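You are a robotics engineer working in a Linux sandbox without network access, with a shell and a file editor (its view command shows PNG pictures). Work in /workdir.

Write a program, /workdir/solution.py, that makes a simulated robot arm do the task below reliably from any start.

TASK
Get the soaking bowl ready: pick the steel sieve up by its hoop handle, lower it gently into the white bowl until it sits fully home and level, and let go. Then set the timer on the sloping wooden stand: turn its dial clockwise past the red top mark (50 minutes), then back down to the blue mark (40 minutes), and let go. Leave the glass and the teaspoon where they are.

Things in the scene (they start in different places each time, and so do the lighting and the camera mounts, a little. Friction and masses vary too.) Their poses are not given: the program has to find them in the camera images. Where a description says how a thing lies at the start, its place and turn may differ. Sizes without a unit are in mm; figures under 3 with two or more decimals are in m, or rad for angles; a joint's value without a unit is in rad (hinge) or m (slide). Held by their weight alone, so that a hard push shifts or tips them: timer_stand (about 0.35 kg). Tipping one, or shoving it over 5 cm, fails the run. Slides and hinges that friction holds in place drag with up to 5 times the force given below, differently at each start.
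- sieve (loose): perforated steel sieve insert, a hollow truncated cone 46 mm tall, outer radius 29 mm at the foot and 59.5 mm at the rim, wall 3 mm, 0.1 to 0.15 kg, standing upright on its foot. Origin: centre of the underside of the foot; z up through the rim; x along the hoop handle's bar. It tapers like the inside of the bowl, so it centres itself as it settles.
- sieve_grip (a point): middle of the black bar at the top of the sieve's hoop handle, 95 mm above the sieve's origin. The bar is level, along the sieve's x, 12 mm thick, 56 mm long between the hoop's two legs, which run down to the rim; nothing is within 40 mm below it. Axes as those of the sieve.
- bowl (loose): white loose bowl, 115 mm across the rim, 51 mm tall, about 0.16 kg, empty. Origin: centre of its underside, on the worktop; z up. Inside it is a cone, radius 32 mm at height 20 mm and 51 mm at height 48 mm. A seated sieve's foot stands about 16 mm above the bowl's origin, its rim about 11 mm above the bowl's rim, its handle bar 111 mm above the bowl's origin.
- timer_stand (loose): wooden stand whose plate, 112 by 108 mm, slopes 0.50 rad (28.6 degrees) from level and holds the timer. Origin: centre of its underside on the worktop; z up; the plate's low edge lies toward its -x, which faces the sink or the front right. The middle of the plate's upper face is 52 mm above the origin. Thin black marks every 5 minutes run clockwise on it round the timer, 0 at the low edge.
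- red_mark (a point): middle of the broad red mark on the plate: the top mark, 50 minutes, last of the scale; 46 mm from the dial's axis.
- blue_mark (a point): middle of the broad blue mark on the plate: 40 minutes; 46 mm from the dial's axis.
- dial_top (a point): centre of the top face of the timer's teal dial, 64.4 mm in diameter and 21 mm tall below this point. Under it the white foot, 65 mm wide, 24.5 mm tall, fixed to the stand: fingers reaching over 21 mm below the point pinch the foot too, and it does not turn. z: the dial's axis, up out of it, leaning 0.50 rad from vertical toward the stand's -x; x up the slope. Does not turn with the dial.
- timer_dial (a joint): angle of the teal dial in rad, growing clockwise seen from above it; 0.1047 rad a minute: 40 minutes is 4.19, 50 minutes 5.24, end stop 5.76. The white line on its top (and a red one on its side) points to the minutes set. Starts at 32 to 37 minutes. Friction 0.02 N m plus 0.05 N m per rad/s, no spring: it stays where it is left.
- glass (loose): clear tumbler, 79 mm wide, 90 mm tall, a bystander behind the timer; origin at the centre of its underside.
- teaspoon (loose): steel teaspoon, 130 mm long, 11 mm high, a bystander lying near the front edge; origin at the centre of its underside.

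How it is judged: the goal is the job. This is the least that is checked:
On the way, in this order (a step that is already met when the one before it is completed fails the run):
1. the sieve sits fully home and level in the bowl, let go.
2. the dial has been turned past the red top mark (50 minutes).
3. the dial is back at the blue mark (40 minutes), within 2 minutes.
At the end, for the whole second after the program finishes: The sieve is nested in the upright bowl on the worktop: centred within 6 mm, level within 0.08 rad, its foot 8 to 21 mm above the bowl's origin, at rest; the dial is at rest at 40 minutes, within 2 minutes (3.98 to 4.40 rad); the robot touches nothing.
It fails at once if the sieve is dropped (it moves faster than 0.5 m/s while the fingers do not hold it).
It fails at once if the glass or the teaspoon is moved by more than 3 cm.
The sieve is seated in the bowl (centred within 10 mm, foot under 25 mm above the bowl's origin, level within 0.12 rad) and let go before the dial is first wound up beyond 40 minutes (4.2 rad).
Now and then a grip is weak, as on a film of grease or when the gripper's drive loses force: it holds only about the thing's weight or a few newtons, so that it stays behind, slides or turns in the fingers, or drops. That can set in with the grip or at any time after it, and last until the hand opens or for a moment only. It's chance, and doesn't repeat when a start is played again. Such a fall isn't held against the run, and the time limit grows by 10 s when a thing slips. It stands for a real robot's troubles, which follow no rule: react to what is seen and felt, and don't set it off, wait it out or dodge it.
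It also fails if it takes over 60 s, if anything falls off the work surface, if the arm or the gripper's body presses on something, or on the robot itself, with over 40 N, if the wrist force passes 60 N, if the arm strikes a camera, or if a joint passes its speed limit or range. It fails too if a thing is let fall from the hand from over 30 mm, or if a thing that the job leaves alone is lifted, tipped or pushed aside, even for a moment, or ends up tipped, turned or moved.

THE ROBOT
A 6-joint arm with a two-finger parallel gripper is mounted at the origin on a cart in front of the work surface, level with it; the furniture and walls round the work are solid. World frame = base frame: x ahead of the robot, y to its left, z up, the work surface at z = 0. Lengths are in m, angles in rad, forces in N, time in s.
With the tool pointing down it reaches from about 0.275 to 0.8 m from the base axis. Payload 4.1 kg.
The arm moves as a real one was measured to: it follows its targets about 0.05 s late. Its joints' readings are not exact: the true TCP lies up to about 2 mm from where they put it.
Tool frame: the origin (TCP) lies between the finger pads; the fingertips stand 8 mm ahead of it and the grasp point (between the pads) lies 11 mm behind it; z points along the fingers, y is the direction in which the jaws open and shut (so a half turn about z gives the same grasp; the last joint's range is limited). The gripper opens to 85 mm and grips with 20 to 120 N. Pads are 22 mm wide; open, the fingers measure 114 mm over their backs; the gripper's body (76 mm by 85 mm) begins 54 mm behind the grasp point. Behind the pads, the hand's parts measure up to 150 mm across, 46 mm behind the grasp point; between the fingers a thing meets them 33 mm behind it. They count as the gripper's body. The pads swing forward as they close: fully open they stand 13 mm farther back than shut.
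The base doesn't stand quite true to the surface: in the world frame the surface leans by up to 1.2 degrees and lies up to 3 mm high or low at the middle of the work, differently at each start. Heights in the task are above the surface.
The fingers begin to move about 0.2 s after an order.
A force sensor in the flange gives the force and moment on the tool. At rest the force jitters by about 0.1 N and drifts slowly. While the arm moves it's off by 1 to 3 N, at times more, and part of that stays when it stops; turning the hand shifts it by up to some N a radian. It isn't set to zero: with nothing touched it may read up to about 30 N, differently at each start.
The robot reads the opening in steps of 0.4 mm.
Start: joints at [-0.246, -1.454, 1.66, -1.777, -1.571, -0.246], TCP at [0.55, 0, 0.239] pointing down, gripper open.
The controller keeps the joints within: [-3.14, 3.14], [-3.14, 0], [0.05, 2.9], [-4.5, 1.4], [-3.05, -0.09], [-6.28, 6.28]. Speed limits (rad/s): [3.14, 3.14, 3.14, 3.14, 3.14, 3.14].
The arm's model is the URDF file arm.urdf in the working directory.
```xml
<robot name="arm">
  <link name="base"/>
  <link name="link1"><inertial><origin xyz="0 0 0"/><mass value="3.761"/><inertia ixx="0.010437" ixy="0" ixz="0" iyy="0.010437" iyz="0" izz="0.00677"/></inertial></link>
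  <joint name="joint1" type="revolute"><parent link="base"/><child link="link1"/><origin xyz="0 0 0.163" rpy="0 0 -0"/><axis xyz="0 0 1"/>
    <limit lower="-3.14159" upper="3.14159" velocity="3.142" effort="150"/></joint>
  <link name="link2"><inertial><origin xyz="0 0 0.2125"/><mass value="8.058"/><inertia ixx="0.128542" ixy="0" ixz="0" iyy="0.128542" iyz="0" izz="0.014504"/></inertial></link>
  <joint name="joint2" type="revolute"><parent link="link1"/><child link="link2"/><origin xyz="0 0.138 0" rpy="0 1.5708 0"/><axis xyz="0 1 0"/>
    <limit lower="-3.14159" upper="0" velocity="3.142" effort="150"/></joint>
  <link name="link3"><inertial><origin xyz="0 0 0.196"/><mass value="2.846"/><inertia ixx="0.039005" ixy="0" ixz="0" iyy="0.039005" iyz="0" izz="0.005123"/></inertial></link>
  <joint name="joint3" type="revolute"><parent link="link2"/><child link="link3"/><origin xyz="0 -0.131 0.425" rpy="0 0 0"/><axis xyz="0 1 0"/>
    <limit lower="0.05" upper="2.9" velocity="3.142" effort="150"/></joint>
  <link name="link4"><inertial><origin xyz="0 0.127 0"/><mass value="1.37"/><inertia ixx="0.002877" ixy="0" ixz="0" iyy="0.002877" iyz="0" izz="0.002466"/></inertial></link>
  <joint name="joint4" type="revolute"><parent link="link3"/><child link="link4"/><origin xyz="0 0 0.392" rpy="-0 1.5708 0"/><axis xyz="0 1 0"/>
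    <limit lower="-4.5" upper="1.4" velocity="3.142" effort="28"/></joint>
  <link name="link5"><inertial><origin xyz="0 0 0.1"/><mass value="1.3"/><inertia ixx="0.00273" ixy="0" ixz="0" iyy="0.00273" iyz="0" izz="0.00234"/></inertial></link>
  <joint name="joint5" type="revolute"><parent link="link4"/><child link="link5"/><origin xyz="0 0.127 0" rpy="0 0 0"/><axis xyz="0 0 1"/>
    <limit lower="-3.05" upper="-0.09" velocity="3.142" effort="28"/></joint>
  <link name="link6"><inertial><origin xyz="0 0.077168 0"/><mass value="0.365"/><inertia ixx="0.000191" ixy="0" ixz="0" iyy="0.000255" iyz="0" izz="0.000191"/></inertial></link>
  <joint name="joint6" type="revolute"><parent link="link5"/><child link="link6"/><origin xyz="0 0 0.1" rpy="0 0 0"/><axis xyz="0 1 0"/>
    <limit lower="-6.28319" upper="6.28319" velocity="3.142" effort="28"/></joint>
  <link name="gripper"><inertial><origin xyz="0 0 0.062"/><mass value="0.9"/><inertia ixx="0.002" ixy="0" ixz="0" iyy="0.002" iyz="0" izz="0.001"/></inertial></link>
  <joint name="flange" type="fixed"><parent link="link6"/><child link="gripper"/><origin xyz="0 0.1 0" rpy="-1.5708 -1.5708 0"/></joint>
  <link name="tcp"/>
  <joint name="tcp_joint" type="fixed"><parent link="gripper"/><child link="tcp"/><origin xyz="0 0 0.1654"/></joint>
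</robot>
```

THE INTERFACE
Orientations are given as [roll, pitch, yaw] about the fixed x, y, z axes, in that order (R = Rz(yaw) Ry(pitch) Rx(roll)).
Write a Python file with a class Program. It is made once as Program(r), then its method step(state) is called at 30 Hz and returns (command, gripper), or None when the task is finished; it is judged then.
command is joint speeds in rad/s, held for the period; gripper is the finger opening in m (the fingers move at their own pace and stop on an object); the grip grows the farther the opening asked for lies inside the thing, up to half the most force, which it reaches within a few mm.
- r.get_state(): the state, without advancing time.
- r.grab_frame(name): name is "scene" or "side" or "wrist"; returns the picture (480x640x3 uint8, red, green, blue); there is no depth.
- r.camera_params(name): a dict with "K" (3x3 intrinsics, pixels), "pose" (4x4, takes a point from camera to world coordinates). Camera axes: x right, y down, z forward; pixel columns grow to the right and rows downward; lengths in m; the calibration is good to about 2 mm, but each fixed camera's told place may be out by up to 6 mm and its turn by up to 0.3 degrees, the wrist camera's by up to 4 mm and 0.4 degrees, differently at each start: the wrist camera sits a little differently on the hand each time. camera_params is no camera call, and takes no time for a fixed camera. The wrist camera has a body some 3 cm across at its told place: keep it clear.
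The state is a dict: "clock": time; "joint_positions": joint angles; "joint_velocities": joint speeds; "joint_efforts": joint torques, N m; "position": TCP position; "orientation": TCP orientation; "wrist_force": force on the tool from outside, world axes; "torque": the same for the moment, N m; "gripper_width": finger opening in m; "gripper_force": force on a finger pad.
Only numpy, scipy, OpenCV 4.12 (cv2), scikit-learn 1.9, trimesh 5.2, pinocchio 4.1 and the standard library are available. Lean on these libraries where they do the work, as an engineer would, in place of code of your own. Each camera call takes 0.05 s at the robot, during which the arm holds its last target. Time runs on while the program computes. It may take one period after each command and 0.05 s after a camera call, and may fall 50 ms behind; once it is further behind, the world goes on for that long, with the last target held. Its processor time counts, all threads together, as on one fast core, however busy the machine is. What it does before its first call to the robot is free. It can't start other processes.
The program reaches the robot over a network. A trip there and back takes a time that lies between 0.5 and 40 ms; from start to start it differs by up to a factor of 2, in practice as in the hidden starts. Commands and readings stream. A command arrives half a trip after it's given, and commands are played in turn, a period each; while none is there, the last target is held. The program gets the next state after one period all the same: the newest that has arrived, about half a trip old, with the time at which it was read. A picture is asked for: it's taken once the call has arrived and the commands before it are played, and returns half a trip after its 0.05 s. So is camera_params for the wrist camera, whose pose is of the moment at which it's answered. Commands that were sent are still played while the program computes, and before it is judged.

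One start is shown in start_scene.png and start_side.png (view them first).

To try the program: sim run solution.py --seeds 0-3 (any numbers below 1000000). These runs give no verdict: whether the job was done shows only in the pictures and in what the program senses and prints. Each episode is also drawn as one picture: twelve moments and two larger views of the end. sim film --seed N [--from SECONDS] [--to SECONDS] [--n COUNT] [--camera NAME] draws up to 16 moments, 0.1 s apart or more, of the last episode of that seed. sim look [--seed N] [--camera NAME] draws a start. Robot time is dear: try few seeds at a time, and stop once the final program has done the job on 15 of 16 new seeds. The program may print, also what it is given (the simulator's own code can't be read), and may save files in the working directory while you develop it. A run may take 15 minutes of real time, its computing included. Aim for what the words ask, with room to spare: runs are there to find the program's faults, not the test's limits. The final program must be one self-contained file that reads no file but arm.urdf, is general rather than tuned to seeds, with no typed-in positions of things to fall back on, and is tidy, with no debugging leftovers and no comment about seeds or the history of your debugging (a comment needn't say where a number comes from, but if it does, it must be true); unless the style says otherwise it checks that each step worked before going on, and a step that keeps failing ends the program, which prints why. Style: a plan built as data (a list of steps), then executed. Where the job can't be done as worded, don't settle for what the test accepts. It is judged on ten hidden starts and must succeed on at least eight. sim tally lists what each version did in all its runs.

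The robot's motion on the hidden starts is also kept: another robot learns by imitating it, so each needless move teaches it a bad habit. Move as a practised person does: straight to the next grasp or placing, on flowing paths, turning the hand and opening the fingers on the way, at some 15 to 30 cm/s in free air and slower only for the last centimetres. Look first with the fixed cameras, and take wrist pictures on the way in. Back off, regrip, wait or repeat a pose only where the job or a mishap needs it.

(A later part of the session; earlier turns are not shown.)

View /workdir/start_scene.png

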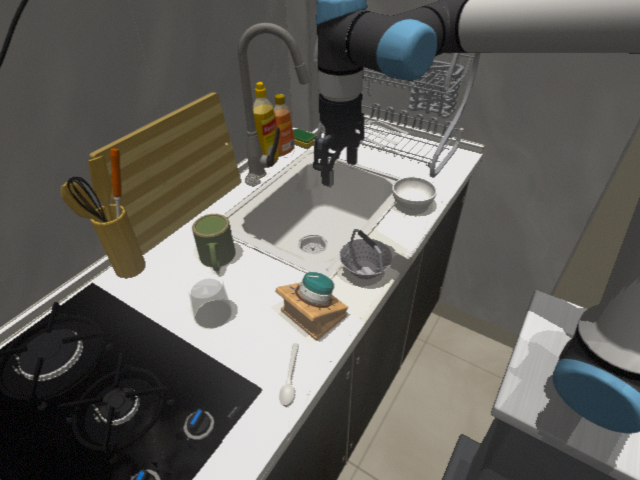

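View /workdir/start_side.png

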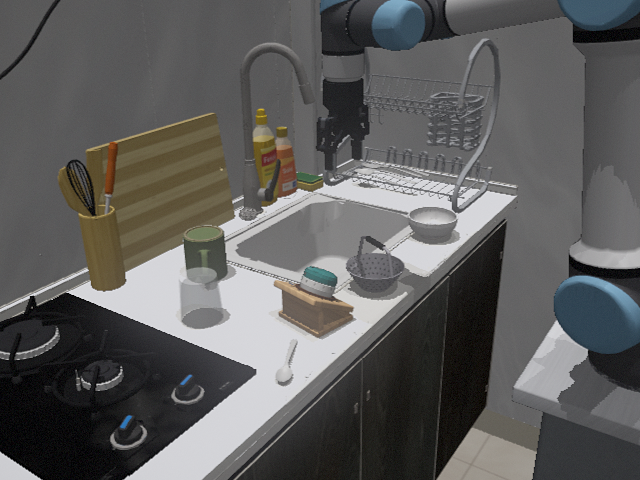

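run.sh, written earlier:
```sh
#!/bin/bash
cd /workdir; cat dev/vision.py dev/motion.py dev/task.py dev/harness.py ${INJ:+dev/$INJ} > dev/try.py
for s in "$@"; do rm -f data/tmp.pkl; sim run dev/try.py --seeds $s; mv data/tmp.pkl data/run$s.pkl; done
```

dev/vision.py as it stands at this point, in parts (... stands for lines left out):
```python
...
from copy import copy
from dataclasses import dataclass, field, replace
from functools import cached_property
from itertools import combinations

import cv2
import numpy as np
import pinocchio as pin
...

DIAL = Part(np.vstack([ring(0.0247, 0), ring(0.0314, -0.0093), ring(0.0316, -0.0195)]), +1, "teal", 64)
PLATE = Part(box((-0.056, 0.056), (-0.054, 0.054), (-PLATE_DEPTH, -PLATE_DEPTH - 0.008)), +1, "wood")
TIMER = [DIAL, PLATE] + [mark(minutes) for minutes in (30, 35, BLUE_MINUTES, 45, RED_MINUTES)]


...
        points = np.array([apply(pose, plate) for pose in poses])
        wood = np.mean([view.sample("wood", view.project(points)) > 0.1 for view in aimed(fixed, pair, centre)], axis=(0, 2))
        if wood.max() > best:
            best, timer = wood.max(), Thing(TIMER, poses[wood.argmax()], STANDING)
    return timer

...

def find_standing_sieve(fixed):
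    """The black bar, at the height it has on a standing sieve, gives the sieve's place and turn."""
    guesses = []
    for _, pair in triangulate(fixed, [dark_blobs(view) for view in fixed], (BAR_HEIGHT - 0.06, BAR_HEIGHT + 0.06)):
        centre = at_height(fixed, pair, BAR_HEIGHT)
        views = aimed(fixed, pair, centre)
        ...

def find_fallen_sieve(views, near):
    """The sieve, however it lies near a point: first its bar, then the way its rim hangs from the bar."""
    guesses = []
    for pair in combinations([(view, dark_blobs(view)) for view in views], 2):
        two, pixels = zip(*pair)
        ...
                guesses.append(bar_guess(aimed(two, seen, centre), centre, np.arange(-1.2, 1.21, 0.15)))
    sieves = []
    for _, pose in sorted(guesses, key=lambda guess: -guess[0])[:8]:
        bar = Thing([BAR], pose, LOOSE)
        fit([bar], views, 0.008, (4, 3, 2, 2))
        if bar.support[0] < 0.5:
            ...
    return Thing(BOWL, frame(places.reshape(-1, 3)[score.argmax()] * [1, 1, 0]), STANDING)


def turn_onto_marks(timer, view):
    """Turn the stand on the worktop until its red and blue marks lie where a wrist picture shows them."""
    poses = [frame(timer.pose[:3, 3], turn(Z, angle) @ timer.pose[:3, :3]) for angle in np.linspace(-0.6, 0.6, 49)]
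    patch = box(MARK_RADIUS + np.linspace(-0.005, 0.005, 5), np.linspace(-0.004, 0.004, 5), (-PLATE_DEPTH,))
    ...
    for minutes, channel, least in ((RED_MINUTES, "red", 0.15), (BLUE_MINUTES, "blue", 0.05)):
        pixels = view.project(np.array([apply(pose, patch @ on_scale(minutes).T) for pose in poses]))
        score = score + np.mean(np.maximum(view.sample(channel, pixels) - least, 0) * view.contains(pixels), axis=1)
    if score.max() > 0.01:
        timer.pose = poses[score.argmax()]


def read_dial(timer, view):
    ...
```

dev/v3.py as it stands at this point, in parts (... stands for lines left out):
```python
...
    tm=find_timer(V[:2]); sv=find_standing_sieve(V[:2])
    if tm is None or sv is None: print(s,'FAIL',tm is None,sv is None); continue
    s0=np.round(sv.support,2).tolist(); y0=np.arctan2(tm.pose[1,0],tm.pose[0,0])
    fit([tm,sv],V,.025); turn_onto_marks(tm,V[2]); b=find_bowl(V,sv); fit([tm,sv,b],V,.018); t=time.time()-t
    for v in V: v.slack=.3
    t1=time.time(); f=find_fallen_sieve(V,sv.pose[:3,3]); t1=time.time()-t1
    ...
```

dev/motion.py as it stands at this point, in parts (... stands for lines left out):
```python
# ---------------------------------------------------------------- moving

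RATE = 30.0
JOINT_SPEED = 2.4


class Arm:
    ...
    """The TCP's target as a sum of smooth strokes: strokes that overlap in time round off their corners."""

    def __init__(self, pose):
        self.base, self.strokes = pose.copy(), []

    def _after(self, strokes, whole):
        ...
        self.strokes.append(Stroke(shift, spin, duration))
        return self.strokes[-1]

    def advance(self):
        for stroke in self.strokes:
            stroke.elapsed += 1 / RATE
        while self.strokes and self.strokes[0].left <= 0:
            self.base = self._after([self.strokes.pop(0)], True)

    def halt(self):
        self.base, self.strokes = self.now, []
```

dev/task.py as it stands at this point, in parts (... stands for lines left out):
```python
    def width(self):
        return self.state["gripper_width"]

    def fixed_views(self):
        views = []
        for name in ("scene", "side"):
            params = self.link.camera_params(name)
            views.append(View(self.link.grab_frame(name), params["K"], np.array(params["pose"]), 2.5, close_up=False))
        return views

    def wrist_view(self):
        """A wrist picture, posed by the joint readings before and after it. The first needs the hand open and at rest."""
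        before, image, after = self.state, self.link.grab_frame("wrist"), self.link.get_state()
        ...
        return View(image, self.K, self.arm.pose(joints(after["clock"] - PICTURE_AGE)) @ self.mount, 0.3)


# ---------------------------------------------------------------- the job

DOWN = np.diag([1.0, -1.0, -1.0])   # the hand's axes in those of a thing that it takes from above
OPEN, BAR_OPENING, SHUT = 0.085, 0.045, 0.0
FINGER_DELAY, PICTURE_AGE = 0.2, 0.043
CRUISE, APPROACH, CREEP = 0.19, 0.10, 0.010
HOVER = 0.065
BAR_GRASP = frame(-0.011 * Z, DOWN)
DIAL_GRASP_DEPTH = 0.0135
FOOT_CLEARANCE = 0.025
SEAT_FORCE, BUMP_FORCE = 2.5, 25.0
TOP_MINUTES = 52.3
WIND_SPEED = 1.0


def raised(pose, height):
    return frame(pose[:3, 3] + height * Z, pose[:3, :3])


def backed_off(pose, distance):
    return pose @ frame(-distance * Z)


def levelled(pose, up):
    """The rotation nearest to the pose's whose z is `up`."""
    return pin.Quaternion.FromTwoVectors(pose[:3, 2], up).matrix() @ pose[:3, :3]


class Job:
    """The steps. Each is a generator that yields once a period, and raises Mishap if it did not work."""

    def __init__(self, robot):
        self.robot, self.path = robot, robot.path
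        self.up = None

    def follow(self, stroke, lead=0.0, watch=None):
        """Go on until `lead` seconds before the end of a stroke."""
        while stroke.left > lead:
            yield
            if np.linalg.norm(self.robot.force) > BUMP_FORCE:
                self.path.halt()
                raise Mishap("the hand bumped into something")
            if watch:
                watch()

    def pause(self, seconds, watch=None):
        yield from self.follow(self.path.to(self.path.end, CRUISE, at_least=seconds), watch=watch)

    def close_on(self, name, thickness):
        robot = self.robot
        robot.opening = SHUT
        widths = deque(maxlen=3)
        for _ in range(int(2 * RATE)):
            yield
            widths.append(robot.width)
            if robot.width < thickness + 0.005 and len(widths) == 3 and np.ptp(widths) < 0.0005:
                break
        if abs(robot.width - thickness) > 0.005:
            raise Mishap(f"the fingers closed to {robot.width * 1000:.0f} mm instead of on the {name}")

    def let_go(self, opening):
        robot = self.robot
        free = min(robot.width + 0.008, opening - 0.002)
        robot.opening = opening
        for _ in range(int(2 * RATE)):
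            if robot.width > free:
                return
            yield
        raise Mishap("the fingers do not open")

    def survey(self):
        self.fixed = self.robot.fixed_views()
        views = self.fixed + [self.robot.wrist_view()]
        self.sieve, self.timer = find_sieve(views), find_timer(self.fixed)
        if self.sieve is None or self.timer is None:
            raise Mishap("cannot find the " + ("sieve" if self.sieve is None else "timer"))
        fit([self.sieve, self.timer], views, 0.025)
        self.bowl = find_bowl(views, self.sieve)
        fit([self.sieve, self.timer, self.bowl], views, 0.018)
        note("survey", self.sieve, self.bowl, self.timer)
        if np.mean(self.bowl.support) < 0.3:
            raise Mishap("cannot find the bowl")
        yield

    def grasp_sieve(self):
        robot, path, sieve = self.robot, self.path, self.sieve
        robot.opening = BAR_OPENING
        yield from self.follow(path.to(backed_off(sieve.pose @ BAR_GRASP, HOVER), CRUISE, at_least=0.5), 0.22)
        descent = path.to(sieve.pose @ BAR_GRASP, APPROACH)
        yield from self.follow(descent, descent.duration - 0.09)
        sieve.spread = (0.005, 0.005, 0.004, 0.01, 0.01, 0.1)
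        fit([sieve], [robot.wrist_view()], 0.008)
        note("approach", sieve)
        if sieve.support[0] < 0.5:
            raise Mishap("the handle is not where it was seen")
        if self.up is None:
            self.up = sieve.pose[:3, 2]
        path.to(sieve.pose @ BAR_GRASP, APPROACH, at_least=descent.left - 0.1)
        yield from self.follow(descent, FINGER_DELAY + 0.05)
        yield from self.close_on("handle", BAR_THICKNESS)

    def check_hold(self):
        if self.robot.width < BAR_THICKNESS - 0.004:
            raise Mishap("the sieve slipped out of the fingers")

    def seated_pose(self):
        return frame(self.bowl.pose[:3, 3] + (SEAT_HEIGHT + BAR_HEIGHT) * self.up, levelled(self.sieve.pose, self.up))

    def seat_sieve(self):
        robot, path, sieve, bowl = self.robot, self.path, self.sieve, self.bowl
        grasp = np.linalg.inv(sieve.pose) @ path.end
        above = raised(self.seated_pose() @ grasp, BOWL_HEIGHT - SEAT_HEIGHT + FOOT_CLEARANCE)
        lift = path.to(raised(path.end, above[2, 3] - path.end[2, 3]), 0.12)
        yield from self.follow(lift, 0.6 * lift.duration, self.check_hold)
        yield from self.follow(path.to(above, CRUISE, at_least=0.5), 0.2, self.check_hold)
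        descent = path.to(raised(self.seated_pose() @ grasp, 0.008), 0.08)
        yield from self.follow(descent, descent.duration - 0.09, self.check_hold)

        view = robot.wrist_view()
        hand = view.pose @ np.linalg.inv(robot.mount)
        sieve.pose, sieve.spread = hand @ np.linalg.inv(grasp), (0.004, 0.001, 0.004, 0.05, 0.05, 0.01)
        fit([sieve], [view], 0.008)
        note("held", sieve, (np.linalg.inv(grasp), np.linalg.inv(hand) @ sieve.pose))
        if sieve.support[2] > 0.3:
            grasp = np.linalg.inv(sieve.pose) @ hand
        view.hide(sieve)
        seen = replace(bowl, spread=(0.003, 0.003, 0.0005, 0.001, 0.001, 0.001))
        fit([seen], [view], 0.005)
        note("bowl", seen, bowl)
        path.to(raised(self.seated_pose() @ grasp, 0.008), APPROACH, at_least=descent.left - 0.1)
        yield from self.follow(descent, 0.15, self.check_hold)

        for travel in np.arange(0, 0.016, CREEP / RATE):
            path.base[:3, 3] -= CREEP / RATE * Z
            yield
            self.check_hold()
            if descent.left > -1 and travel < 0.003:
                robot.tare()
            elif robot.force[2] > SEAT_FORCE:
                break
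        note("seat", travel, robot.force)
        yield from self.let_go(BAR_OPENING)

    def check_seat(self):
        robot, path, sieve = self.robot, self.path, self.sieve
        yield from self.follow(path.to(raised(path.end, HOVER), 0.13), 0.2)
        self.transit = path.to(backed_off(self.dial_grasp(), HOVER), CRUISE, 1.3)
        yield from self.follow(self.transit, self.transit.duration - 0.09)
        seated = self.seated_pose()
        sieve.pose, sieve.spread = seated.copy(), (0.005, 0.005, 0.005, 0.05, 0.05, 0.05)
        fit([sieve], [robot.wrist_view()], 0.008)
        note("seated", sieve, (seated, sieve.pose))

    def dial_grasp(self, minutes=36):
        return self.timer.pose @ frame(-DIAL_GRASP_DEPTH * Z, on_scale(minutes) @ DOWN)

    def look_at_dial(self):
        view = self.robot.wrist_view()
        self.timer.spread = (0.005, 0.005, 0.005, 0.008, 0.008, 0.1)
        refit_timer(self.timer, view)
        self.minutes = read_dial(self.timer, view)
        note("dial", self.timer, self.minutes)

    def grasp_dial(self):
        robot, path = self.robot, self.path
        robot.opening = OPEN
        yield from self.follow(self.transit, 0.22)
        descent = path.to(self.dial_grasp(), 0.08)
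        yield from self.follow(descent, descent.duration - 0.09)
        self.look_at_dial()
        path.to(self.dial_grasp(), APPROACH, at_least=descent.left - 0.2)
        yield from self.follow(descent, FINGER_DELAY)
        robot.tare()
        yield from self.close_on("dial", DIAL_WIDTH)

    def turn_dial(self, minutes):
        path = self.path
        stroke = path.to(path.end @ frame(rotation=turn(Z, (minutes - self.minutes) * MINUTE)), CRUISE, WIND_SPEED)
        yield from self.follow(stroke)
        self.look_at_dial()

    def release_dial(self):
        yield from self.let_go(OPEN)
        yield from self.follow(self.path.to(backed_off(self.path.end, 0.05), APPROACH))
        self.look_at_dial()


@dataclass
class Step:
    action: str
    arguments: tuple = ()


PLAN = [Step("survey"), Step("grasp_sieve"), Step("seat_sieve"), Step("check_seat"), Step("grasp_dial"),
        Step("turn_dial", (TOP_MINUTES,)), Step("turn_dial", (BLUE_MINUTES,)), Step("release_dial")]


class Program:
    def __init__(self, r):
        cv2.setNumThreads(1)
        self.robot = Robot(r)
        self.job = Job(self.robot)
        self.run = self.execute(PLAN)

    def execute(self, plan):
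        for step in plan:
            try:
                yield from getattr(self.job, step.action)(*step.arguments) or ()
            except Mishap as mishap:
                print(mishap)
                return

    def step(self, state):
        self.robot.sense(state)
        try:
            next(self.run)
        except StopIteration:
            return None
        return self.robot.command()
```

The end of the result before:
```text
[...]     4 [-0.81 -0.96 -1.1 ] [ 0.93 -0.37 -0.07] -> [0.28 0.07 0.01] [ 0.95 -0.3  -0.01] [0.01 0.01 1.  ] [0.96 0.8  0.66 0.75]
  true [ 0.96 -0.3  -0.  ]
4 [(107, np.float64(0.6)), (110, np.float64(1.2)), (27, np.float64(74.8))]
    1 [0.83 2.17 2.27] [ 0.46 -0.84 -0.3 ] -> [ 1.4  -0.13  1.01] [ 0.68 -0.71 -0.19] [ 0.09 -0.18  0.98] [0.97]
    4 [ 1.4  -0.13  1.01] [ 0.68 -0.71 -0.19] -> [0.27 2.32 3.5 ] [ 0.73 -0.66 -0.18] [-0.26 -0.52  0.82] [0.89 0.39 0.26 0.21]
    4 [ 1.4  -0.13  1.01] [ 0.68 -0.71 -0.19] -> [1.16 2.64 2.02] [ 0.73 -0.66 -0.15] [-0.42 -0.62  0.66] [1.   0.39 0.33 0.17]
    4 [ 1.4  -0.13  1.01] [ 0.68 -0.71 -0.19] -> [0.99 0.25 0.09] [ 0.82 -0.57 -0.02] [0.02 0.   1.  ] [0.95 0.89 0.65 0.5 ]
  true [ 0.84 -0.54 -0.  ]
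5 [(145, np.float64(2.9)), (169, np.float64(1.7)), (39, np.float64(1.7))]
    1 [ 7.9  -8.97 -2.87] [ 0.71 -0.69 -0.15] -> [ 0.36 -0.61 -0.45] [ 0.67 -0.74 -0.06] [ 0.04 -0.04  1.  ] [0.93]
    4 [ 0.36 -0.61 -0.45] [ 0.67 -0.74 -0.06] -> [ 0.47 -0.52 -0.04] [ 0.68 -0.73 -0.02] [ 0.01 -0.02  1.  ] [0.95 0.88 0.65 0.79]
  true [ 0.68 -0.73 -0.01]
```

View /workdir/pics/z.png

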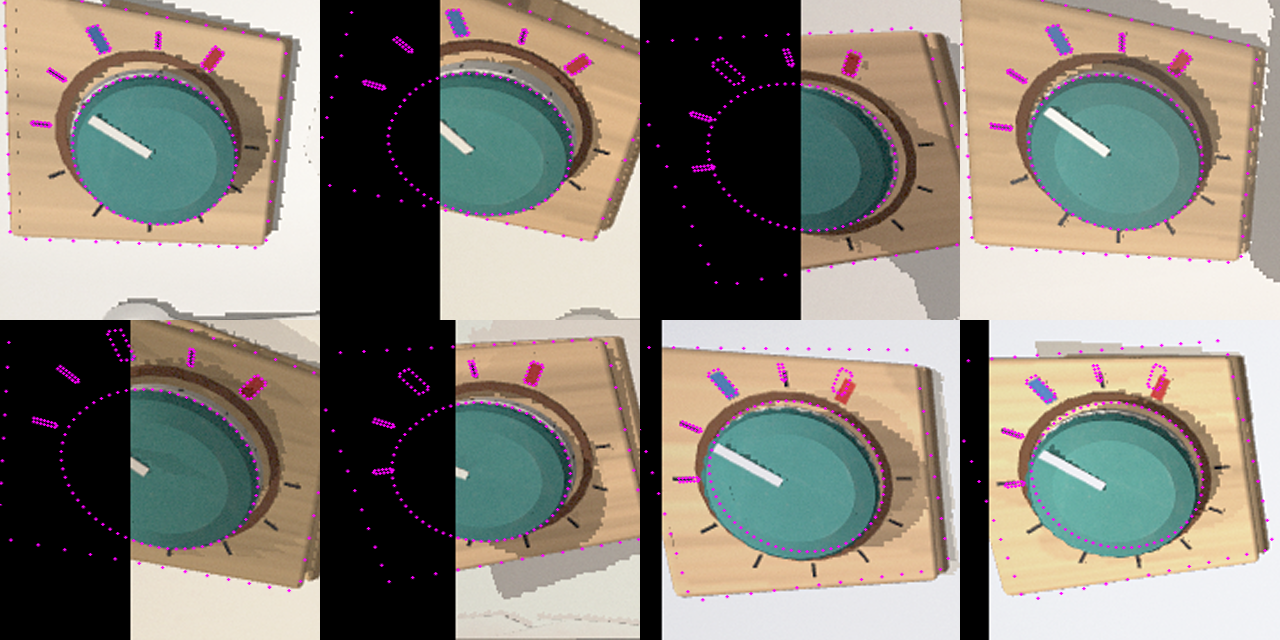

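```bash
cd /workdir/dev; python - <<'E'
s=open('vision.py').read()
a=s.index('    guesses = []\n    for pair in combinations');b=s.index('        bar = Thing([BAR], pose, LOOSE)')
s=s[:a]+'''    pixels, guesses = [dark_blobs(view) for view in views], []
    for i, j in combinations(range(len(views)), 2):
        # The fixed cameras look from much the same side: on their own they cannot tell the bar's slope.
        pitches = np.arange(-1.2, 1.21, 0.15) if views[i].close_up or views[j].close_up else (0,)
        for centre, seen in triangulate((views[i], views[j]), (pixels[i], pixels[j]), (0, 0.17), 0.01):
            if np.linalg.norm(centre[:2] - near[:2]) < 0.22:
                third = [view for k, view in enumerate(views) if k not in (i, j) and view.contains(view.project(centre))]
                guesses.append(bar_guess(aimed((views[i], views[j]), seen, centre) + third, centre, pitches))
    sieves, tried = [], []
    for _, pose in sorted(guesses, key=lambda guess: -guess[0])[:20]:
        if any(np.linalg.norm(pose[:3, 3] - other[:3, 3]) < 0.006 and abs(pose[:3, 0] @ other[:3, 0]) > 0.98 for other in tried):
            continue
        tried.append(pose)
'''+s[b:]
s=s.replace("TIMER = [DIAL, PLATE] + [mark(minutes) for minutes in (30, 35, BLUE_MINUTES, 45, RED_MINUTES)]","MARKS = [mark(minutes) for minutes in (RED_MINUTES, BLUE_MINUTES, 30, 35, 45)]\nTIMER = [DIAL, PLATE] + MARKS")
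s=s.replace("Thing(TIMER, poses[wood.argmax()], STANDING)","Thing([DIAL, PLATE], poses[wood.argmax()], STANDING)")
s=s.replace('''    if score.max() > 0.01:
        timer.pose = poses[score.argmax()]
''','''    return replace(timer, parts=TIMER, pose=poses[score.argmax()] if score.max() > 0.01 else timer.pose)
''').replace('"""Turn the stand on the worktop until its red and blue marks lie where a wrist picture shows them."""','"""The timer with its scale, turned on the worktop until the red and blue marks lie where a wrist picture shows them."""').replace("def turn_onto_marks","def turned_onto_marks")
open('vision.py','w').write(s)
s=open('v3.py').read()
s=s.replace("turn_onto_marks(tm,V[2]);","tm=turned_onto_marks(tm,V[2]);").replace("[[0,1,6]]","[[0,1,2]]")
open('v3.py','w').write(s)

s=open('motion.py').read()
s=s.replace('''    def advance(self):
        for stroke in self.strokes:
            stroke.elapsed += 1 / RATE''','''    def advance(self):
        for stroke in self.strokes:
            stroke.elapsed += self.pace / RATE''').replace("self.base, self.strokes = pose.copy(), []","self.base, self.strokes, self.pace = pose.copy(), [], 1.0").replace("self.base, self.strokes = self.now, []","self.base, self.strokes, self.pace = self.now, [], 1.0")
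open('motion.py','w').write(s)

s=open('task.py').read()
s=s[:s.index('# ---------------------------------------------------------------- the job')]
s=s.replace('''            views.append(View(self.link.grab_frame(name), params["K"], np.array(params["pose"]), 2.5, close_up=False))
        return views''','''            views.append(View(self.link.grab_frame(name), params["K"], np.array(params["pose"]), 2.5, close_up=False))
        for view, known in zip(views, like):
            view.shift, view.slack = known.shift, 0.3
        return views''').replace("    def fixed_views(self):\n",'    def fixed_views(self, like=()):\n        """Pictures from the fixed cameras, with the calibration found for earlier ones, if those are given."""\n')
s+='''# ---------------------------------------------------------------- the job

DOWN = np.diag([1.0, -1.0, -1.0])   # the hand's axes in those of a thing that it takes from above
BAR_OPENING, SHUT = 0.045, 0.0
FINGER_DELAY = 0.2
CRUISE, APPROACH, CREEP = 0.19, 0.09, 0.008     # mean speeds
SPIN_SPEED, WIND_SPEED = 1.3, 1.0
OVERLAP = 0.22             # seconds by which a stroke begins before the last one has ended
HOVER = 0.065              # where the straight way in to a grasp begins
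BAR_DEPTH, DIAL_DEPTH = 0.011, 0.0135           # of the TCP beyond the middle of the bar and the top of the dial
FOOT_CLEARANCE = 0.025     # of the carried sieve above the bowl's rim
CREEP_MARGIN = 0.007       # the seat is felt for this far above and below where it should be
SEAT_FORCE, BUMP_FORCE = 4.0, 30.0
USUAL_MINUTES = 35
TOP_MINUTES = 52.3         # midway between the red mark and the end stop


def raised(pose, height):
    return frame(pose[:3, 3] + height * Z, pose[:3, :3])


def backed_off(pose, distance):
    return pose @ frame(-distance * Z)


def axes_from(x, z):
    """The rotation with this z whose x is nearest to the given one."""
    y = unit(np.cross(z, x))
    return np.c_[np.cross(y, unit(z)), y, unit(z)]


class Job:
    """The steps. One that takes time is a generator that yields once a period; one that did not work raises Mishap."""

    def __init__(self, robot):
        self.robot, self.path = robot, robot.path
        self.fixed = self.sieve = self.bowl = self.timer = None
        self.up = None              # the worktop's normal
        self.grasp = None           # the hand's pose in the frame of the sieve that it holds
        self.bowl_in_doubt = False
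        self.seated = False
        self.minutes = USUAL_MINUTES

    # -- moves

    def tick(self):
        yield
        if np.linalg.norm(self.robot.force) > BUMP_FORCE:
            self.path.halt()
            raise Mishap("the hand bumped into something")
        if self.grasp is not None and self.robot.width < BAR_THICKNESS / 2:
            raise Mishap("the sieve slipped out of the fingers")

    def follow(self, stroke, lead=0.0):
        """Go on until `lead` seconds before the end of a stroke."""
        while stroke.left > lead:
            yield from self.tick()

    def swing_in(self, hover, goal):
        """Travel to a hover pose and round the corner there, where the hand is slow enough for a picture."""
        yield from self.follow(self.path.to(hover, CRUISE, SPIN_SPEED, at_least=0.55), OVERLAP)
        descent = self.path.to(goal, APPROACH)
        yield from self.follow(descent, descent.duration - 0.09)
        return descent

    def correct(self, descent, goal):
        """Bend the rest of a descent so that it ends at a better goal, and gets in line before it arrives."""
        return self.path.to(goal, CRUISE, SPIN_SPEED, at_least=descent.left - 0.2)

    def brake(self):
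        while self.path.strokes and self.path.pace > 0.2:
            self.path.pace -= 0.17
            yield
        self.path.halt()

    def close_on(self, name, thickness):
        robot, widths = self.robot, deque(maxlen=3)
        robot.opening = SHUT
        for _ in range(int(2 * RATE)):
            yield from self.tick()
            widths.append(robot.width)
            if robot.width < thickness + 0.005 and len(widths) == 3 and np.ptp(widths) < 0.0005:
                break
        if abs(robot.width - thickness) > 0.005:
            raise Mishap(f"the fingers closed to {robot.width * 1000:.0f} mm instead of on the {name}")

    def let_go(self, opening):
        robot, self.grasp = self.robot, None
        free = min(robot.width + 0.008, opening - 0.002)
        robot.opening = opening
        for _ in range(int(2 * RATE)):
            if robot.width > free:
                return
            yield
        raise Mishap("the fingers do not open")

    # -- looking round

    def survey(self):
        self.fixed = self.robot.fixed_views()
        views = self.fixed + [self.robot.wrist_view()]
        self.sieve, timer = find_standing_sieve(self.fixed), find_timer(self.fixed)
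        if self.sieve is None or timer is None:
            raise Mishap("cannot find the " + ("timer" if timer is None else "sieve"))
        fit([self.sieve, timer], views, 0.025)
        self.timer, self.bowl = turned_onto_marks(timer, views[-1]), find_bowl(views, self.sieve)
        fit([self.sieve, self.timer, self.bowl], views, 0.018)
        note("survey", self.sieve, self.bowl, self.timer)
        if np.mean(self.bowl.support) < 0.3:
            raise Mishap("cannot find the bowl")

    # -- the sieve

    def bar_grasp(self):
        """Straight down on the bar. A tilted sieve is taken at half its tilt, and set down at the other half."""
        pose = self.sieve.pose
        down = -unit(pose[:3, 2] + (pose[:3, 2] if self.up is None else self.up))
        rotation = axes_from(pose[:3, 0] * np.copysign(1, pose[:3, 0] @ self.camera_side), down)
        return frame(pose[:3, 3], rotation) @ frame(BAR_DEPTH * Z)

    def grasp_sieve(self):
        robot, sieve = self.robot, self.sieve
        robot.opening = BAR_OPENING
        self.camera_side = X if abs(sieve.pose[0, 0]) > 0.3 else self.path.end[:3, 0]
        descent = yield from self.swing_in(backed_off(self.bar_grasp(), HOVER), self.bar_grasp())
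        sieve.spread = (0.005, 0.005, 0.004) + ((0.01, 0.01, 0.1) if self.up is None else (0.05, 0.05, 0.1))
        fit([sieve], [robot.wrist_view()], 0.008)
        note("approach", sieve)
        if sieve.support[0] < 0.5:
            raise Mishap("the handle is not where it was seen")
        if self.up is None:
            self.up = unit(sieve.pose[:3, 2] + self.bowl.pose[:3, 2])
        yield from self.follow(self.correct(descent, self.bar_grasp()))
        yield from self.follow(descent, FINGER_DELAY + 0.05)
        yield from self.close_on("handle", BAR_THICKNESS)
        self.grasp = np.linalg.inv(sieve.pose) @ self.path.end

    def seat_pose(self):
        """The sieve's pose when it is home. Close to the timer its hoop is set crosswise, out of the hand's way."""
        position = apply(self.bowl.pose, BOWL_HEIGHT * Z) + (SEAT_HEIGHT + BAR_HEIGHT - BOWL_HEIGHT) * self.up
        along = levelled(self.sieve.pose, self.up)[:, 0]
        to_timer = self.timer.pose[:3, 3] - position
        if np.linalg.norm(to_timer) < 0.17:
            across = np.cross(Z, to_timer)
            along = across * np.copysign(1, across @ along)
        return frame(position, axes_from(along, self.up))

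    def above_seat(self, height=BOWL_HEIGHT - SEAT_HEIGHT + FOOT_CLEARANCE):
        return raised(self.seat_pose() @ self.grasp, height)

    def lift_sieve(self):
        robot, path = self.robot, self.path
        lift = path.to(raised(path.end, self.above_seat()[2, 3] - path.end[2, 3]), 0.12)
        beside_bowl = np.linalg.norm((self.sieve.pose - self.bowl.pose)[:2, 3]) < 0.145
        yield from self.follow(lift, 0.1 if beside_bowl else 0.6 * lift.duration)
        if self.bowl_in_doubt and beside_bowl:
            views = robot.fixed_views(self.fixed) + [robot.wrist_view()]
            held = replace(self.sieve, pose=robot.hand_in(views[-1]) @ np.linalg.inv(self.grasp))
            for view in views:
                view.hide(held)
            self.update_bowl(views, 0.03)

    def update_bowl(self, views, distance):
        """Take over a new fit of the bowl if enough of its lip is seen. It stays on the worktop, at the same height."""
        bowl = replace(self.bowl, spread=(distance / 2, distance / 2, 0.0005, 0.001, 0.001, 0.001))
        fit([bowl], views, distance)
        note("bowl", bowl, (self.bowl.pose, bowl.pose))
        if np.mean(bowl.support) > 0.35:
            self.bowl, self.bowl_in_doubt = bowl, False

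    def lower_sieve(self):
        robot, sieve = self.robot, self.sieve
        descent = yield from self.swing_in(self.above_seat(), self.above_seat(CREEP_MARGIN))

        view = robot.wrist_view()
        hand = robot.hand_in(view)
        held = replace(sieve, pose=hand @ np.linalg.inv(self.grasp), spread=(0.003, 0.003, 0.006, 0.05, 0.05, 0.01))
        fit([held], [view], 0.008)
        note("held", held, (np.linalg.inv(self.grasp), np.linalg.inv(hand) @ held.pose))
        if held.support[1] + held.support[2] > 0.9:
            self.grasp = np.linalg.inv(held.pose) @ hand
        view.hide(held)
        self.update_bowl([view], 0.005)
        self.correct(descent, self.above_seat(CREEP_MARGIN))

        robot.tare()
        while descent.left > 0.12:
            yield from self.tick()
            if robot.force[2] > 2 * SEAT_FORCE:
                self.path.halt()
                return
        for travel in np.arange(0, 2 * CREEP_MARGIN, CREEP / RATE):
            self.path.base[:3, 3] -= CREEP / RATE * Z
            yield from self.tick()
            if robot.force[2] > SEAT_FORCE:
                break
        note("seat", travel, robot.force)
        self.path.halt()

    def sits_home(self):
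        seat, pose = self.seat_pose(), self.sieve.pose
        offset = apply(pose, -BAR_HEIGHT * Z) - apply(seat, -BAR_HEIGHT * Z)
        return angle_between(pose[:3, 2], self.up) < 0.05 and abs(offset[2]) < 0.0045 and np.linalg.norm(offset[:2]) < 0.012

    def rise_from_sieve(self):
        yield from self.follow(self.path.to(backed_off(self.path.end, HOVER), 0.13), 0.15)
        self.sieve.pose, self.sieve.spread = self.seat_pose(), (0.005, 0.005, 0.005, 0.05, 0.05, 0.05)
        seat = self.sieve.pose
        fit([self.sieve], [self.robot.wrist_view()], 0.008)
        note("seated", self.sieve, (seat, self.sieve.pose))
        if self.sieve.support[0] < 0.5 or self.sieve.support[1] < 0.45 or not self.sits_home():
            raise Mishap("the sieve does not sit home and level in the bowl")
        self.seated = True

    def find_sieve_again(self):
        """Stop, open the hand, bring its camera over the place and see how the sieve lies now."""
        robot, path = self.robot, self.path
        yield from self.brake()
        if self.grasp is not None and robot.width < BAR_THICKNESS / 2:
            robot.opening = BAR_OPENING
        else:
            yield from self.let_go(BAR_OPENING)
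        self.grasp = None
        place = path.end[:3, 3]
        rotation = axes_from(path.end[:3, 0], -Z)
        lookout = frame(np.r_[place[:2], max(place[2], 0.19)] - 0.03 * rotation[:, 0], rotation)
        if place[2] < 0.14:
            rise = path.to(backed_off(path.end, 0.05), 0.13)
            while rise.left > OVERLAP:
                yield
        yield from self.follow(path.to(lookout, 0.12, at_least=0.6))
        views = robot.fixed_views(self.fixed) + [robot.wrist_view()]
        sieve = find_fallen_sieve(views, place)
        if sieve is None:
            raise Mishap("cannot see where the sieve has got to")
        note("again", sieve)
        self.sieve, self.bowl_in_doubt = sieve, True
        self.seated = self.sits_home()
        if np.linalg.norm((sieve.pose - self.bowl.pose)[:2, 3]) > 0.08:
            for view in views:
                view.hide(sieve)
            self.update_bowl(views, 0.03)

    # -- the dial

    def dial_grasp(self, minutes):
        """Along the dial's axis, with the camera over a reading of the scale."""
        return self.timer.pose @ frame(-DIAL_DEPTH * Z, on_scale(minutes) @ DOWN)

    def look_at_dial(self):
        view = self.robot.wrist_view()
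        dial = Thing([DIAL], self.timer.pose, (0.008, 0.008, 0.003, 0.001, 0.001, 0.001))
        fit([dial], [view], 0.012, (3, 2))
        timer = replace(turned_onto_marks(dial, view), spread=(0.005, 0.005, 0.005, 0.008, 0.008, 0.1))
        fit([timer], [view], 0, (5, 3, 2, 2))
        minutes = read_dial(timer, view)
        note("dial", timer, minutes)
        if timer.support[0] < 0.4 or max(timer.support[2:4]) < 0.6 or minutes is None:
            raise Mishap("cannot read the dial")
        self.timer, self.minutes = timer, minutes

    def grasp_dial(self):
        minutes, self.robot.opening = self.minutes, OPEN
        descent = yield from self.swing_in(backed_off(self.dial_grasp(minutes), HOVER), self.dial_grasp(minutes))
        self.look_at_dial()
        yield from self.follow(self.correct(descent, self.dial_grasp(minutes)))
        yield from self.follow(descent, FINGER_DELAY)
        self.robot.tare()
        yield from self.close_on("dial", DIAL_WIDTH)

    def turn_dial(self, target, tolerance):
        """Turn to a reading. If the dial lags a little it is turned on; if it mostly stays behind the grip is no good."""
        for _ in range(3):
            wanted = target - self.minutes
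            goal = self.path.end @ frame(rotation=turn(Z, wanted * MINUTE))
            yield from self.follow(self.path.to(goal, CRUISE, WIND_SPEED))
            self.look_at_dial()
            if abs(target - self.minutes) < tolerance:
                return
            if abs(target - self.minutes) > abs(wanted) / 3:
                break
        raise Mishap(f"the dial slips in the fingers: it shows {self.minutes:.1f} minutes, not {target}")

    def leave_dial(self, target, tolerance):
        yield from self.follow(self.path.to(backed_off(self.path.end, 0.05), 0.11))
        self.look_at_dial()
        if abs(target - self.minutes) > tolerance:
            raise Mishap(f"the dial was left at {self.minutes:.1f} minutes, not {target}")


# ---------------------------------------------------------------- the plan


@dataclass
class Stage:
    """Steps, each the name of a method of Job and its arguments. After a mishap: the recovery, then the steps again."""
    name: str
    steps: list
    recovery: list = field(default_factory=list)
    done: Callable = lambda job: False      # whether the recovery found the stage's work done already
    tries: int = 4


PLAN = [
    Stage("find the things", [("survey",)], tries=2),
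    Stage("seat the sieve",
          [("grasp_sieve",), ("lift_sieve",), ("lower_sieve",), ("let_go", BAR_OPENING), ("rise_from_sieve",)],
          recovery=[("find_sieve_again",)], done=lambda job: job.seated, tries=5),
    Stage("wind past the red mark",
          [("grasp_dial",), ("turn_dial", TOP_MINUTES, 1.2)],
          recovery=[("brake",), ("let_go", OPEN)]),
    Stage("set to the blue mark",
          [("turn_dial", BLUE_MINUTES, 0.7), ("let_go", OPEN), ("leave_dial", BLUE_MINUTES, 1.2)],
          recovery=[("brake",), ("let_go", OPEN), ("grasp_dial",)]),
]


class Program:
    def __init__(self, r):
        cv2.setNumThreads(1)
        self.robot = Robot(r)
        self.job = Job(self.robot)
        self.run = self.execute(PLAN)

    def perform(self, steps):
        for name, *arguments in steps:
            yield from getattr(self.job, name)(*arguments) or ()

    def execute(self, plan):
        for stage in plan:
            for attempt in range(stage.tries):
                try:
                    if attempt:
                        yield from self.perform(stage.recovery)
                    if not stage.done(self.job):
                        yield from self.perform(stage.steps)
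                    break
                except Mishap as mishap:
                    print(f"{stage.name}, try {attempt + 1}: {mishap}")
                    yield
            else:
                print(f"Giving up: could not {stage.name}.")
                yield from self.job.brake()
                return
        print(f"Done: the sieve sits in the bowl and the timer shows {self.job.minutes:.1f} minutes.")

    def step(self, state):
        self.robot.sense(state)
        try:
            next(self.run)
        except StopIteration:
            return None
        return self.robot.command()
'''
s=s.replace('''def axes_from(''','''def levelled(pose, up):
    """The pose's rotation, tipped the shortest way until its z is `up`."""
    return pin.Quaternion.FromTwoVectors(pose[:3, 2], up).matrix() @ pose[:3, :3]


def axes_from(''')
s=s.replace('''    def wrist_view(self):''','''    def hand_in(self, view):
        """The hand's pose when a wrist picture was taken."""
        return view.pose @ np.linalg.inv(self.mount)

    def wrist_view(self):''')
s=s.replace("        self.grasp = None           #","        self.camera_side = X        # the end of the bar over which the wrist camera is to be\n        self.grasp = None           #")
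open('task.py','w').write(s)
s=open('motion.py').read()
s=s.replace("JOINT_SPEED = 2.4\n","JOINT_SPEED = 2.6\nOPEN = 0.085\nPICTURE_AGE = 0.043        # how long before the state that follows it a picture is taken\n")
open('motion.py','w').write(s)
s=open('vision.py').read()
s=s.replace("from itertools import combinations\n","from itertools import combinations\nfrom typing import Callable\n")
open('vision.py','w').write(s)
E
python v3.py | awk '{printf "%s\n",$0}' | cut -c1-100; ./run.sh 1 2 3
```

```text
0 t [625.7 133.   95.5] 1.60 1.42 [0.7 0.6 1. ] 0.40 0.85 1.8 0.07
1 t [609.2 189.3  90.7] 0.80 0.87 [0.7 0.4 0.9] 0.41 0.36 1.2 0.03
2 t [631.9 140.1  92.8] 1.20 1.12 [0.6 0.3 1. ] 0.41 0.81 3.6 0.02
3 t [588.6 145.5  89.4] 1.44 1.36 [0.7 0.4 1. ] 0.41 0.58 0.4 0.02
4 t [598.  183.3  93.6] 1.60 1.52 [0.8 0.6 1. ] 0.46 0.16 1.3 0.02
5 t [566.7 191.6  94.1] 1.68 1.57 [0.6 0.4 1. ] 0.42 0.48 0.7 0.02
6 t [557.  141.9  94.5] 1.20 1.21 [0.7 0.5 1. ] 0.39 0.75 3.0 0.03
7 t [592.6 137.4  94.7] 1.28 1.34 [0.7 0.4 1. ] 0.35 0.79 0.1 0.01
8 t [596.8 197.1  90.5] 0.72 0.80 [0.8 0.4 0.9] 0.28 0.08 0.6 0.02
9 t [609.7 155.6  89.4] 0.96 1.02 [0.7 0.4 1. ] 0.27 0.22 1.0 0.03
10 t [573.8 225.1  93.9] 1.12 1.06 [0.6 0.3 0.9] 0.25 0.15 1.1 0.02
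11 t [597.9 246.4  87. ] 1.68 1.63 [0.8 0.3 1. ] 0.32 0.64 1.5 0.05
12 t [496.8 249.5  88.7] 1.44 1.28 [0.6 0.3 0.9] 0.35 0.27 0.1 0.00
13 t [562.5 221.7  93.2] 0.80 0.85 [0.6 0.4 0.9] 0.39 1.22 0.3 0.01
14 t [612.5 163.8  90.7] 1.60 1.37 [0.8 0.5 0.9] 0.38 0.31 0.1 0.01
15 t [640.1 150.4  92. ] 1.60 1.60 [0.8 0.3 1. ] 0.40 0.40 0.2 0.01
16 t [575.  207.9  92.5] 0.96 0.96 [0.7 0.4 1. ] 0.37 0.39 0.6 0.02
17 t [593.2 184.1  94.9] 0.88 0.93 [0.7 0.3 1. ] 0.47 0.25 0.2 0.01
18 t [484.5 116.3  91.4] 1.68 1.57 [0.8 0.4 1. ] 0.47 0.50 0.3 0.01
19 t [631.9 174.1  93.6] 1.52 1.48 [0.8 0.3 1. ] 0.44 0.41 0.1 0.01
20 t [604.8 166.1  90.7] 0.80 0.86 [0.8 0.4 1. ] 0.39 0.26 0.1 0.01
21 t [606.7 202.8  91.4] 1.84 1.77 [0.8 0.4 0.9] 0.40 0.50 1.4 0.03
22 t [616.6 168.2  89.3] 0.88 0.95 [0.7 0.4 0.9] 0.33 0.56 0.9 0.02
23 t [617.7 217.6  92.5] 1.28 1.20 [0.8 0.3 0.9] 0.36 0.84 25.8 0.03
24 t [613.6 160.6  96. ] 1.84 1.89 [0.8 0.5 1. ] 0.37 0.45 0.2 0.02
25 t [554.1 253.2  91.5] 1.68 1.58 [0.6 0.3 1. ] 0.36 0.42 None
26 t [494.4 208.   88.2] 1.76 1.49 [0.7 0.4 1. ] 0.38 0.26 0.6 0.02
27 t [627.  211.6  98.5] 1.92 1.95 [0.7 0.4 0.9] 0.38 0.40 0.1 0.01
28 t [623.4 215.3  93.1] 1.44 1.40 [0.7 0.5 1. ] 0.43 0.29 0.4 0.01
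29 t [591.2 235.1  87.3] 1.52 1.30 [0.6 0.2 1. ] 0.41 0.17 0.4 0.02
30 t [571.9 139.9  88.6] 1.44 1.37 [0.7 0.4 0.9] 0.44 0.46 0.5 0.02
31 t [633.6 207.6  94.7] 1.68 1.69 [0.8 0.5 0.9] 0.42 0.62 0.3 0.02
32 t [638.  156.4  93.4] 1.68 1.67 [0.8 0.5 1. ] 0.36 0.82 0.0 0.00
33 t [534.7 216.7  90.5] 1.36 1.29 [0.8 0.4 1. ] 0.35 0.21 1.0 0.02
34 t [556.3 222.9  90.1] 1.12 1.14 [0.6 0.3 0.9] 0.35 0.27 0.4 0.01
35 t [515.5 226.1  93.9] 1.52 1.43 [0.6 0.3 1. ] 0.39 0.40 0.2 0.01
36 t [532.  165.6  92.4] 1.20 1.19 [0.6 0.4 0.9] 0.41 0.22 1.5 0.02
37 t [626.3 164.3  87.2] 0.56 0.55 [0.9 0.5 1. ] 0.42 0.39 0.2 0.02
38 t [616.  146.5  90.3] 1.52 1.55 [0.8 0.4 0.9] 0.40 0.31 0.4 0.01
39 t [557.9 165.9  94.4] 0.88 0.98 [0.7 0.4 1. ] 0.38 0.54 0.7 0.03
40 t [551.4 187.7  92.4] 1.12 1.12 [0.6 0.3 1. ] 0.43 0.33 0.5 0.02
41 t [520.6 241.9  87.9] 1.76 1.62 [0.7 0.3 1. ] 0.43 0.23 1.4 0.03
42 t [555.7 216.   97.9] 1.84 1.82 [0.6 0.5 1. ] 0.41 0.25 0.1 0.01
43 t [605.3 176.5  91.8] 0.96 0.99 [0.8 0.4 0.8] 0.40 0.31 0.2 0.01
44 t [550.1 238.6  86.4] 1.76 1.61 [0.5 0.3 0.6] 0.37 0.30 0.3 0.02
45 t [531.5 215.6  92.5] 1.84 1.66 [0.7 0.3 1. ] 0.40 0.64 2.4 0.04
46 t [607.6 183.3  89.2] 1.68 1.59 [0.8 0.6 1. ] 0.39 0.40 0.4 0.02
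47 t [545.3 226.6  87.2] 1.04 1.08 [0.6 0.3 0.9] 0.40 0.16 0.9 0.02
[-1.1  1.8  0.2] [1.9 1.5 1.7]
seed 1: ran (13.85 s, 0.24 s of it while the program computed)
  peaks (forces smoothed over 0.04 s; joint_speed as a share of its limit): {'wrist_N': 9.68, 'joint_speed': 0.49}
  printed:
    0.00 survey [496.3 -14.9  97.5] z[1.3 0.3] s[0.92 0.89 0.63 0.62] | [ 494.6 -277.4    0.7] z[0.6 0.4] s[0.59 0.58] | [609.2 189.3  90.8] z[-31.2 -36.9] s[0.69 0.45 0.94 1.   0.62 1.   1.  ]
    0.84 approach [495.7 -14.6  96. ] z[2.  0.3] s[0.81 0.81 0.94 0.75]
    3.39 held [ 496.8 -270.5  170.2] z[ 2.1 -0.2] s[0.62 0.81 0.67 0.54] | d[ 1.2  0.1 -0.6] r[ 0.5 -0.8  0.3]
    3.39 bowl [ 492.6 -276.4    0.7] z[0.6 0.4] s[0.25 0.44] | d[-2.  1.  0.] r[-0. -0.  0.]
    4.68 seat 0.0064 | [-1.02  1.55  6.11]
    5.32 seated [ 496.  -277.4  114.3] z[ 2.8 -0.5] s[0.88 0.79 0.85 0.79] | d[ 0.3 -0.4  2.6] r[0.9 1.5 0.3]
    7.67 dial [611.2 189.6  89.4] z[-31.1 -36.8] s[0.72 0.79 1.   1.   1.   1.   1.  ] | 35.841
    10.35 dial [611.3 186.9  92.3] z[-30.6 -37. ] s[0.73 0.25 1.   1.   0.   1.   1.  ] | 52.2337
    11.71 dial [612.4 188.3  92.2] z[-28.3 -37.9] s[0.67 0.12 0.94 1.   1.   1.   1.  ] | 40.3844
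    12.49 dial [611.7 188.1  91.2] z[-28.9 -37.3] s[0.75 0.35 1.   1.   1.   1.   1.  ] | 40.3626
    Done: the sieve sits in the bowl and the timer shows 40.4 minutes.
seed 1 drawn, picture: /workdir/pics/film_56_1.png
1 run
seed 2: ran (13.81 s, 0.25 s of it while the program computed)
  peaks (forces smoothed over 0.04 s; joint_speed as a share of its limit): {'wrist_N': 8.01, 'joint_speed': 0.49}
  printed:
    0.00 survey [ 496.5 -254.2   92.3] z[0.1 0. ] s[0.87 0.89 0.6  0.71] | [490.7 -67.6  -1.5] z[-0.3 -0. ] s[0.65 0.73] | [631.9 140.2  92.8] z[-21.2 -43.1] s[0.57 0.35 1.   1.   1.   1.   1.  ]
    1.75 approach [ 494.8 -253.6   90.8] z[-0.4 -0.4] s[0.81 0.75 0.92 0.75]
    3.90 held [490.7 -77.1 167.5] z[-0.2 -2. ] s[0.58 0.79 0.81 0.54] | d[0.1 0.1 0. ] r[ 1.1 -1.4 -0. ]
    3.90 bowl [490.7 -67.6  -1.5] z[-0.3 -0. ] s[0. 0.] | d[0. 0. 0.] r[ 0. -0. -0.]
    5.42 seat 0.0083 | [-1.41  0.47  6.94]
    6.06 seated [490.7 -68.1 110.4] z[ 0.9 -1.1] s[0.83 0.65 0.83 0.88] | d[ 0.4 -0.4  0.9] r[ 0.9  1.3 -0.3]
    7.21 dial [633.5 142.9  91.1] z[-21.7 -43.6] s[0.91 0.5  1.   1.   1.   1.   1.  ] | 35.2969
    9.97 dial [632.5 142.1  93.8] z[-23.9 -42.3] s[0.75 0.23 1.   1.   0.   1.   1.  ] | 51.8817
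    11.28 dial [632.8 141.9  93.7] z[-19.9 -43.8] s[0.81 0.33 1.   1.   1.   1.   1.  ] | 40.7207
    11.64 dial [632.9 141.9  93.9] z[-19.6 -43.6] s[0.83 0.31 1.   1.   1.   1.   1.  ] | 40.033
    12.46 dial [632.5 140.8  94. ] z[-20.1 -43.4] s[0.91 0.35 1.   1.   1.   1.   1.  ] | 40.0254
    Done: the sieve sits in the bowl and the timer shows 40.0 minutes.
seed 2 drawn, picture: /workdir/pics/film_57_2.png
1 run
seed 3: ran (13.99 s, 0.28 s of it while the program computed)
  peaks (forces smoothed over 0.04 s; joint_speed as a share of its limit): {'wrist_N': 8.51, 'joint_speed': 0.49}
  printed:
    0.00 survey [486.4 -72.6  90.6] z[-0.5 -0.9] s[0.89 0.92 0.44 0.38] | [ 488.6 -276.    -6.7] z[-0.5  0.1] s[0.66 0.64] | [588.6 145.4  89.4] z[-10.9 -47.3] s[0.68 0.38 1.   1.   1.   1.   1.  ]
    1.03 approach [485.5 -72.6  89.2] z[-0.7 -1.1] s[0.85 0.96 0.52 0.38]
    3.29 held [ 487.4 -267.7  163.3] z[-2.  -0.9] s[0.42 0.81 0.42 0.17] | d[-0.3  0.3 -0.7] r[ 1.1  0.8 -0.4]
    3.29 bowl [ 487.3 -276.4   -6.7] z[-0.5  0.1] s[0.47 0.53] | d[-1.3 -0.4 -0. ] r[ 0. -0.  0.]
    4.61 seat 0.0067 | [-0.12  1.88  4.03]
    5.24 seated [ 487.  -276.9  107.2] z[-0.3 -2.1] s[0.83 0.88 0.42 0.33] | d[ 0.4 -0.2  2.9] r[1.6 0.4 0.9]
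    7.37 dial [589.8 144.8  89.5] z[-11.4 -47.4] s[0.89 0.5  1.   1.   1.   1.   1.  ] | 35.0075
    10.15 dial [590.6 143.7  90.7] z[-12.  -47.2] s[0.72 0.12 1.   1.   0.07 0.19 1.  ] | 52.1047
    11.50 dial [590.9 144.4  90.9] z[ -8.3 -47.4] s[0.81 0.29 0.94 1.   1.   1.   1.  ] | 40.7096
    11.86 dial [591.  144.5  90.9] z[ -8.2 -47. ] s[0.83 0.33 1.   1.   1.   1.   1.  ] | 40.1054
    12.64 dial [589.9 143.6  90.7] z[ -9.3 -46.9] s[0.95 0.35 1.   1.   1.   1.   1.  ] | 39.9956
    Done: the sieve sits in the bowl and the timer shows 40.0 minutes.
seed 3 drawn, picture: /workdir/pics/film_58_3.png
1 run
```

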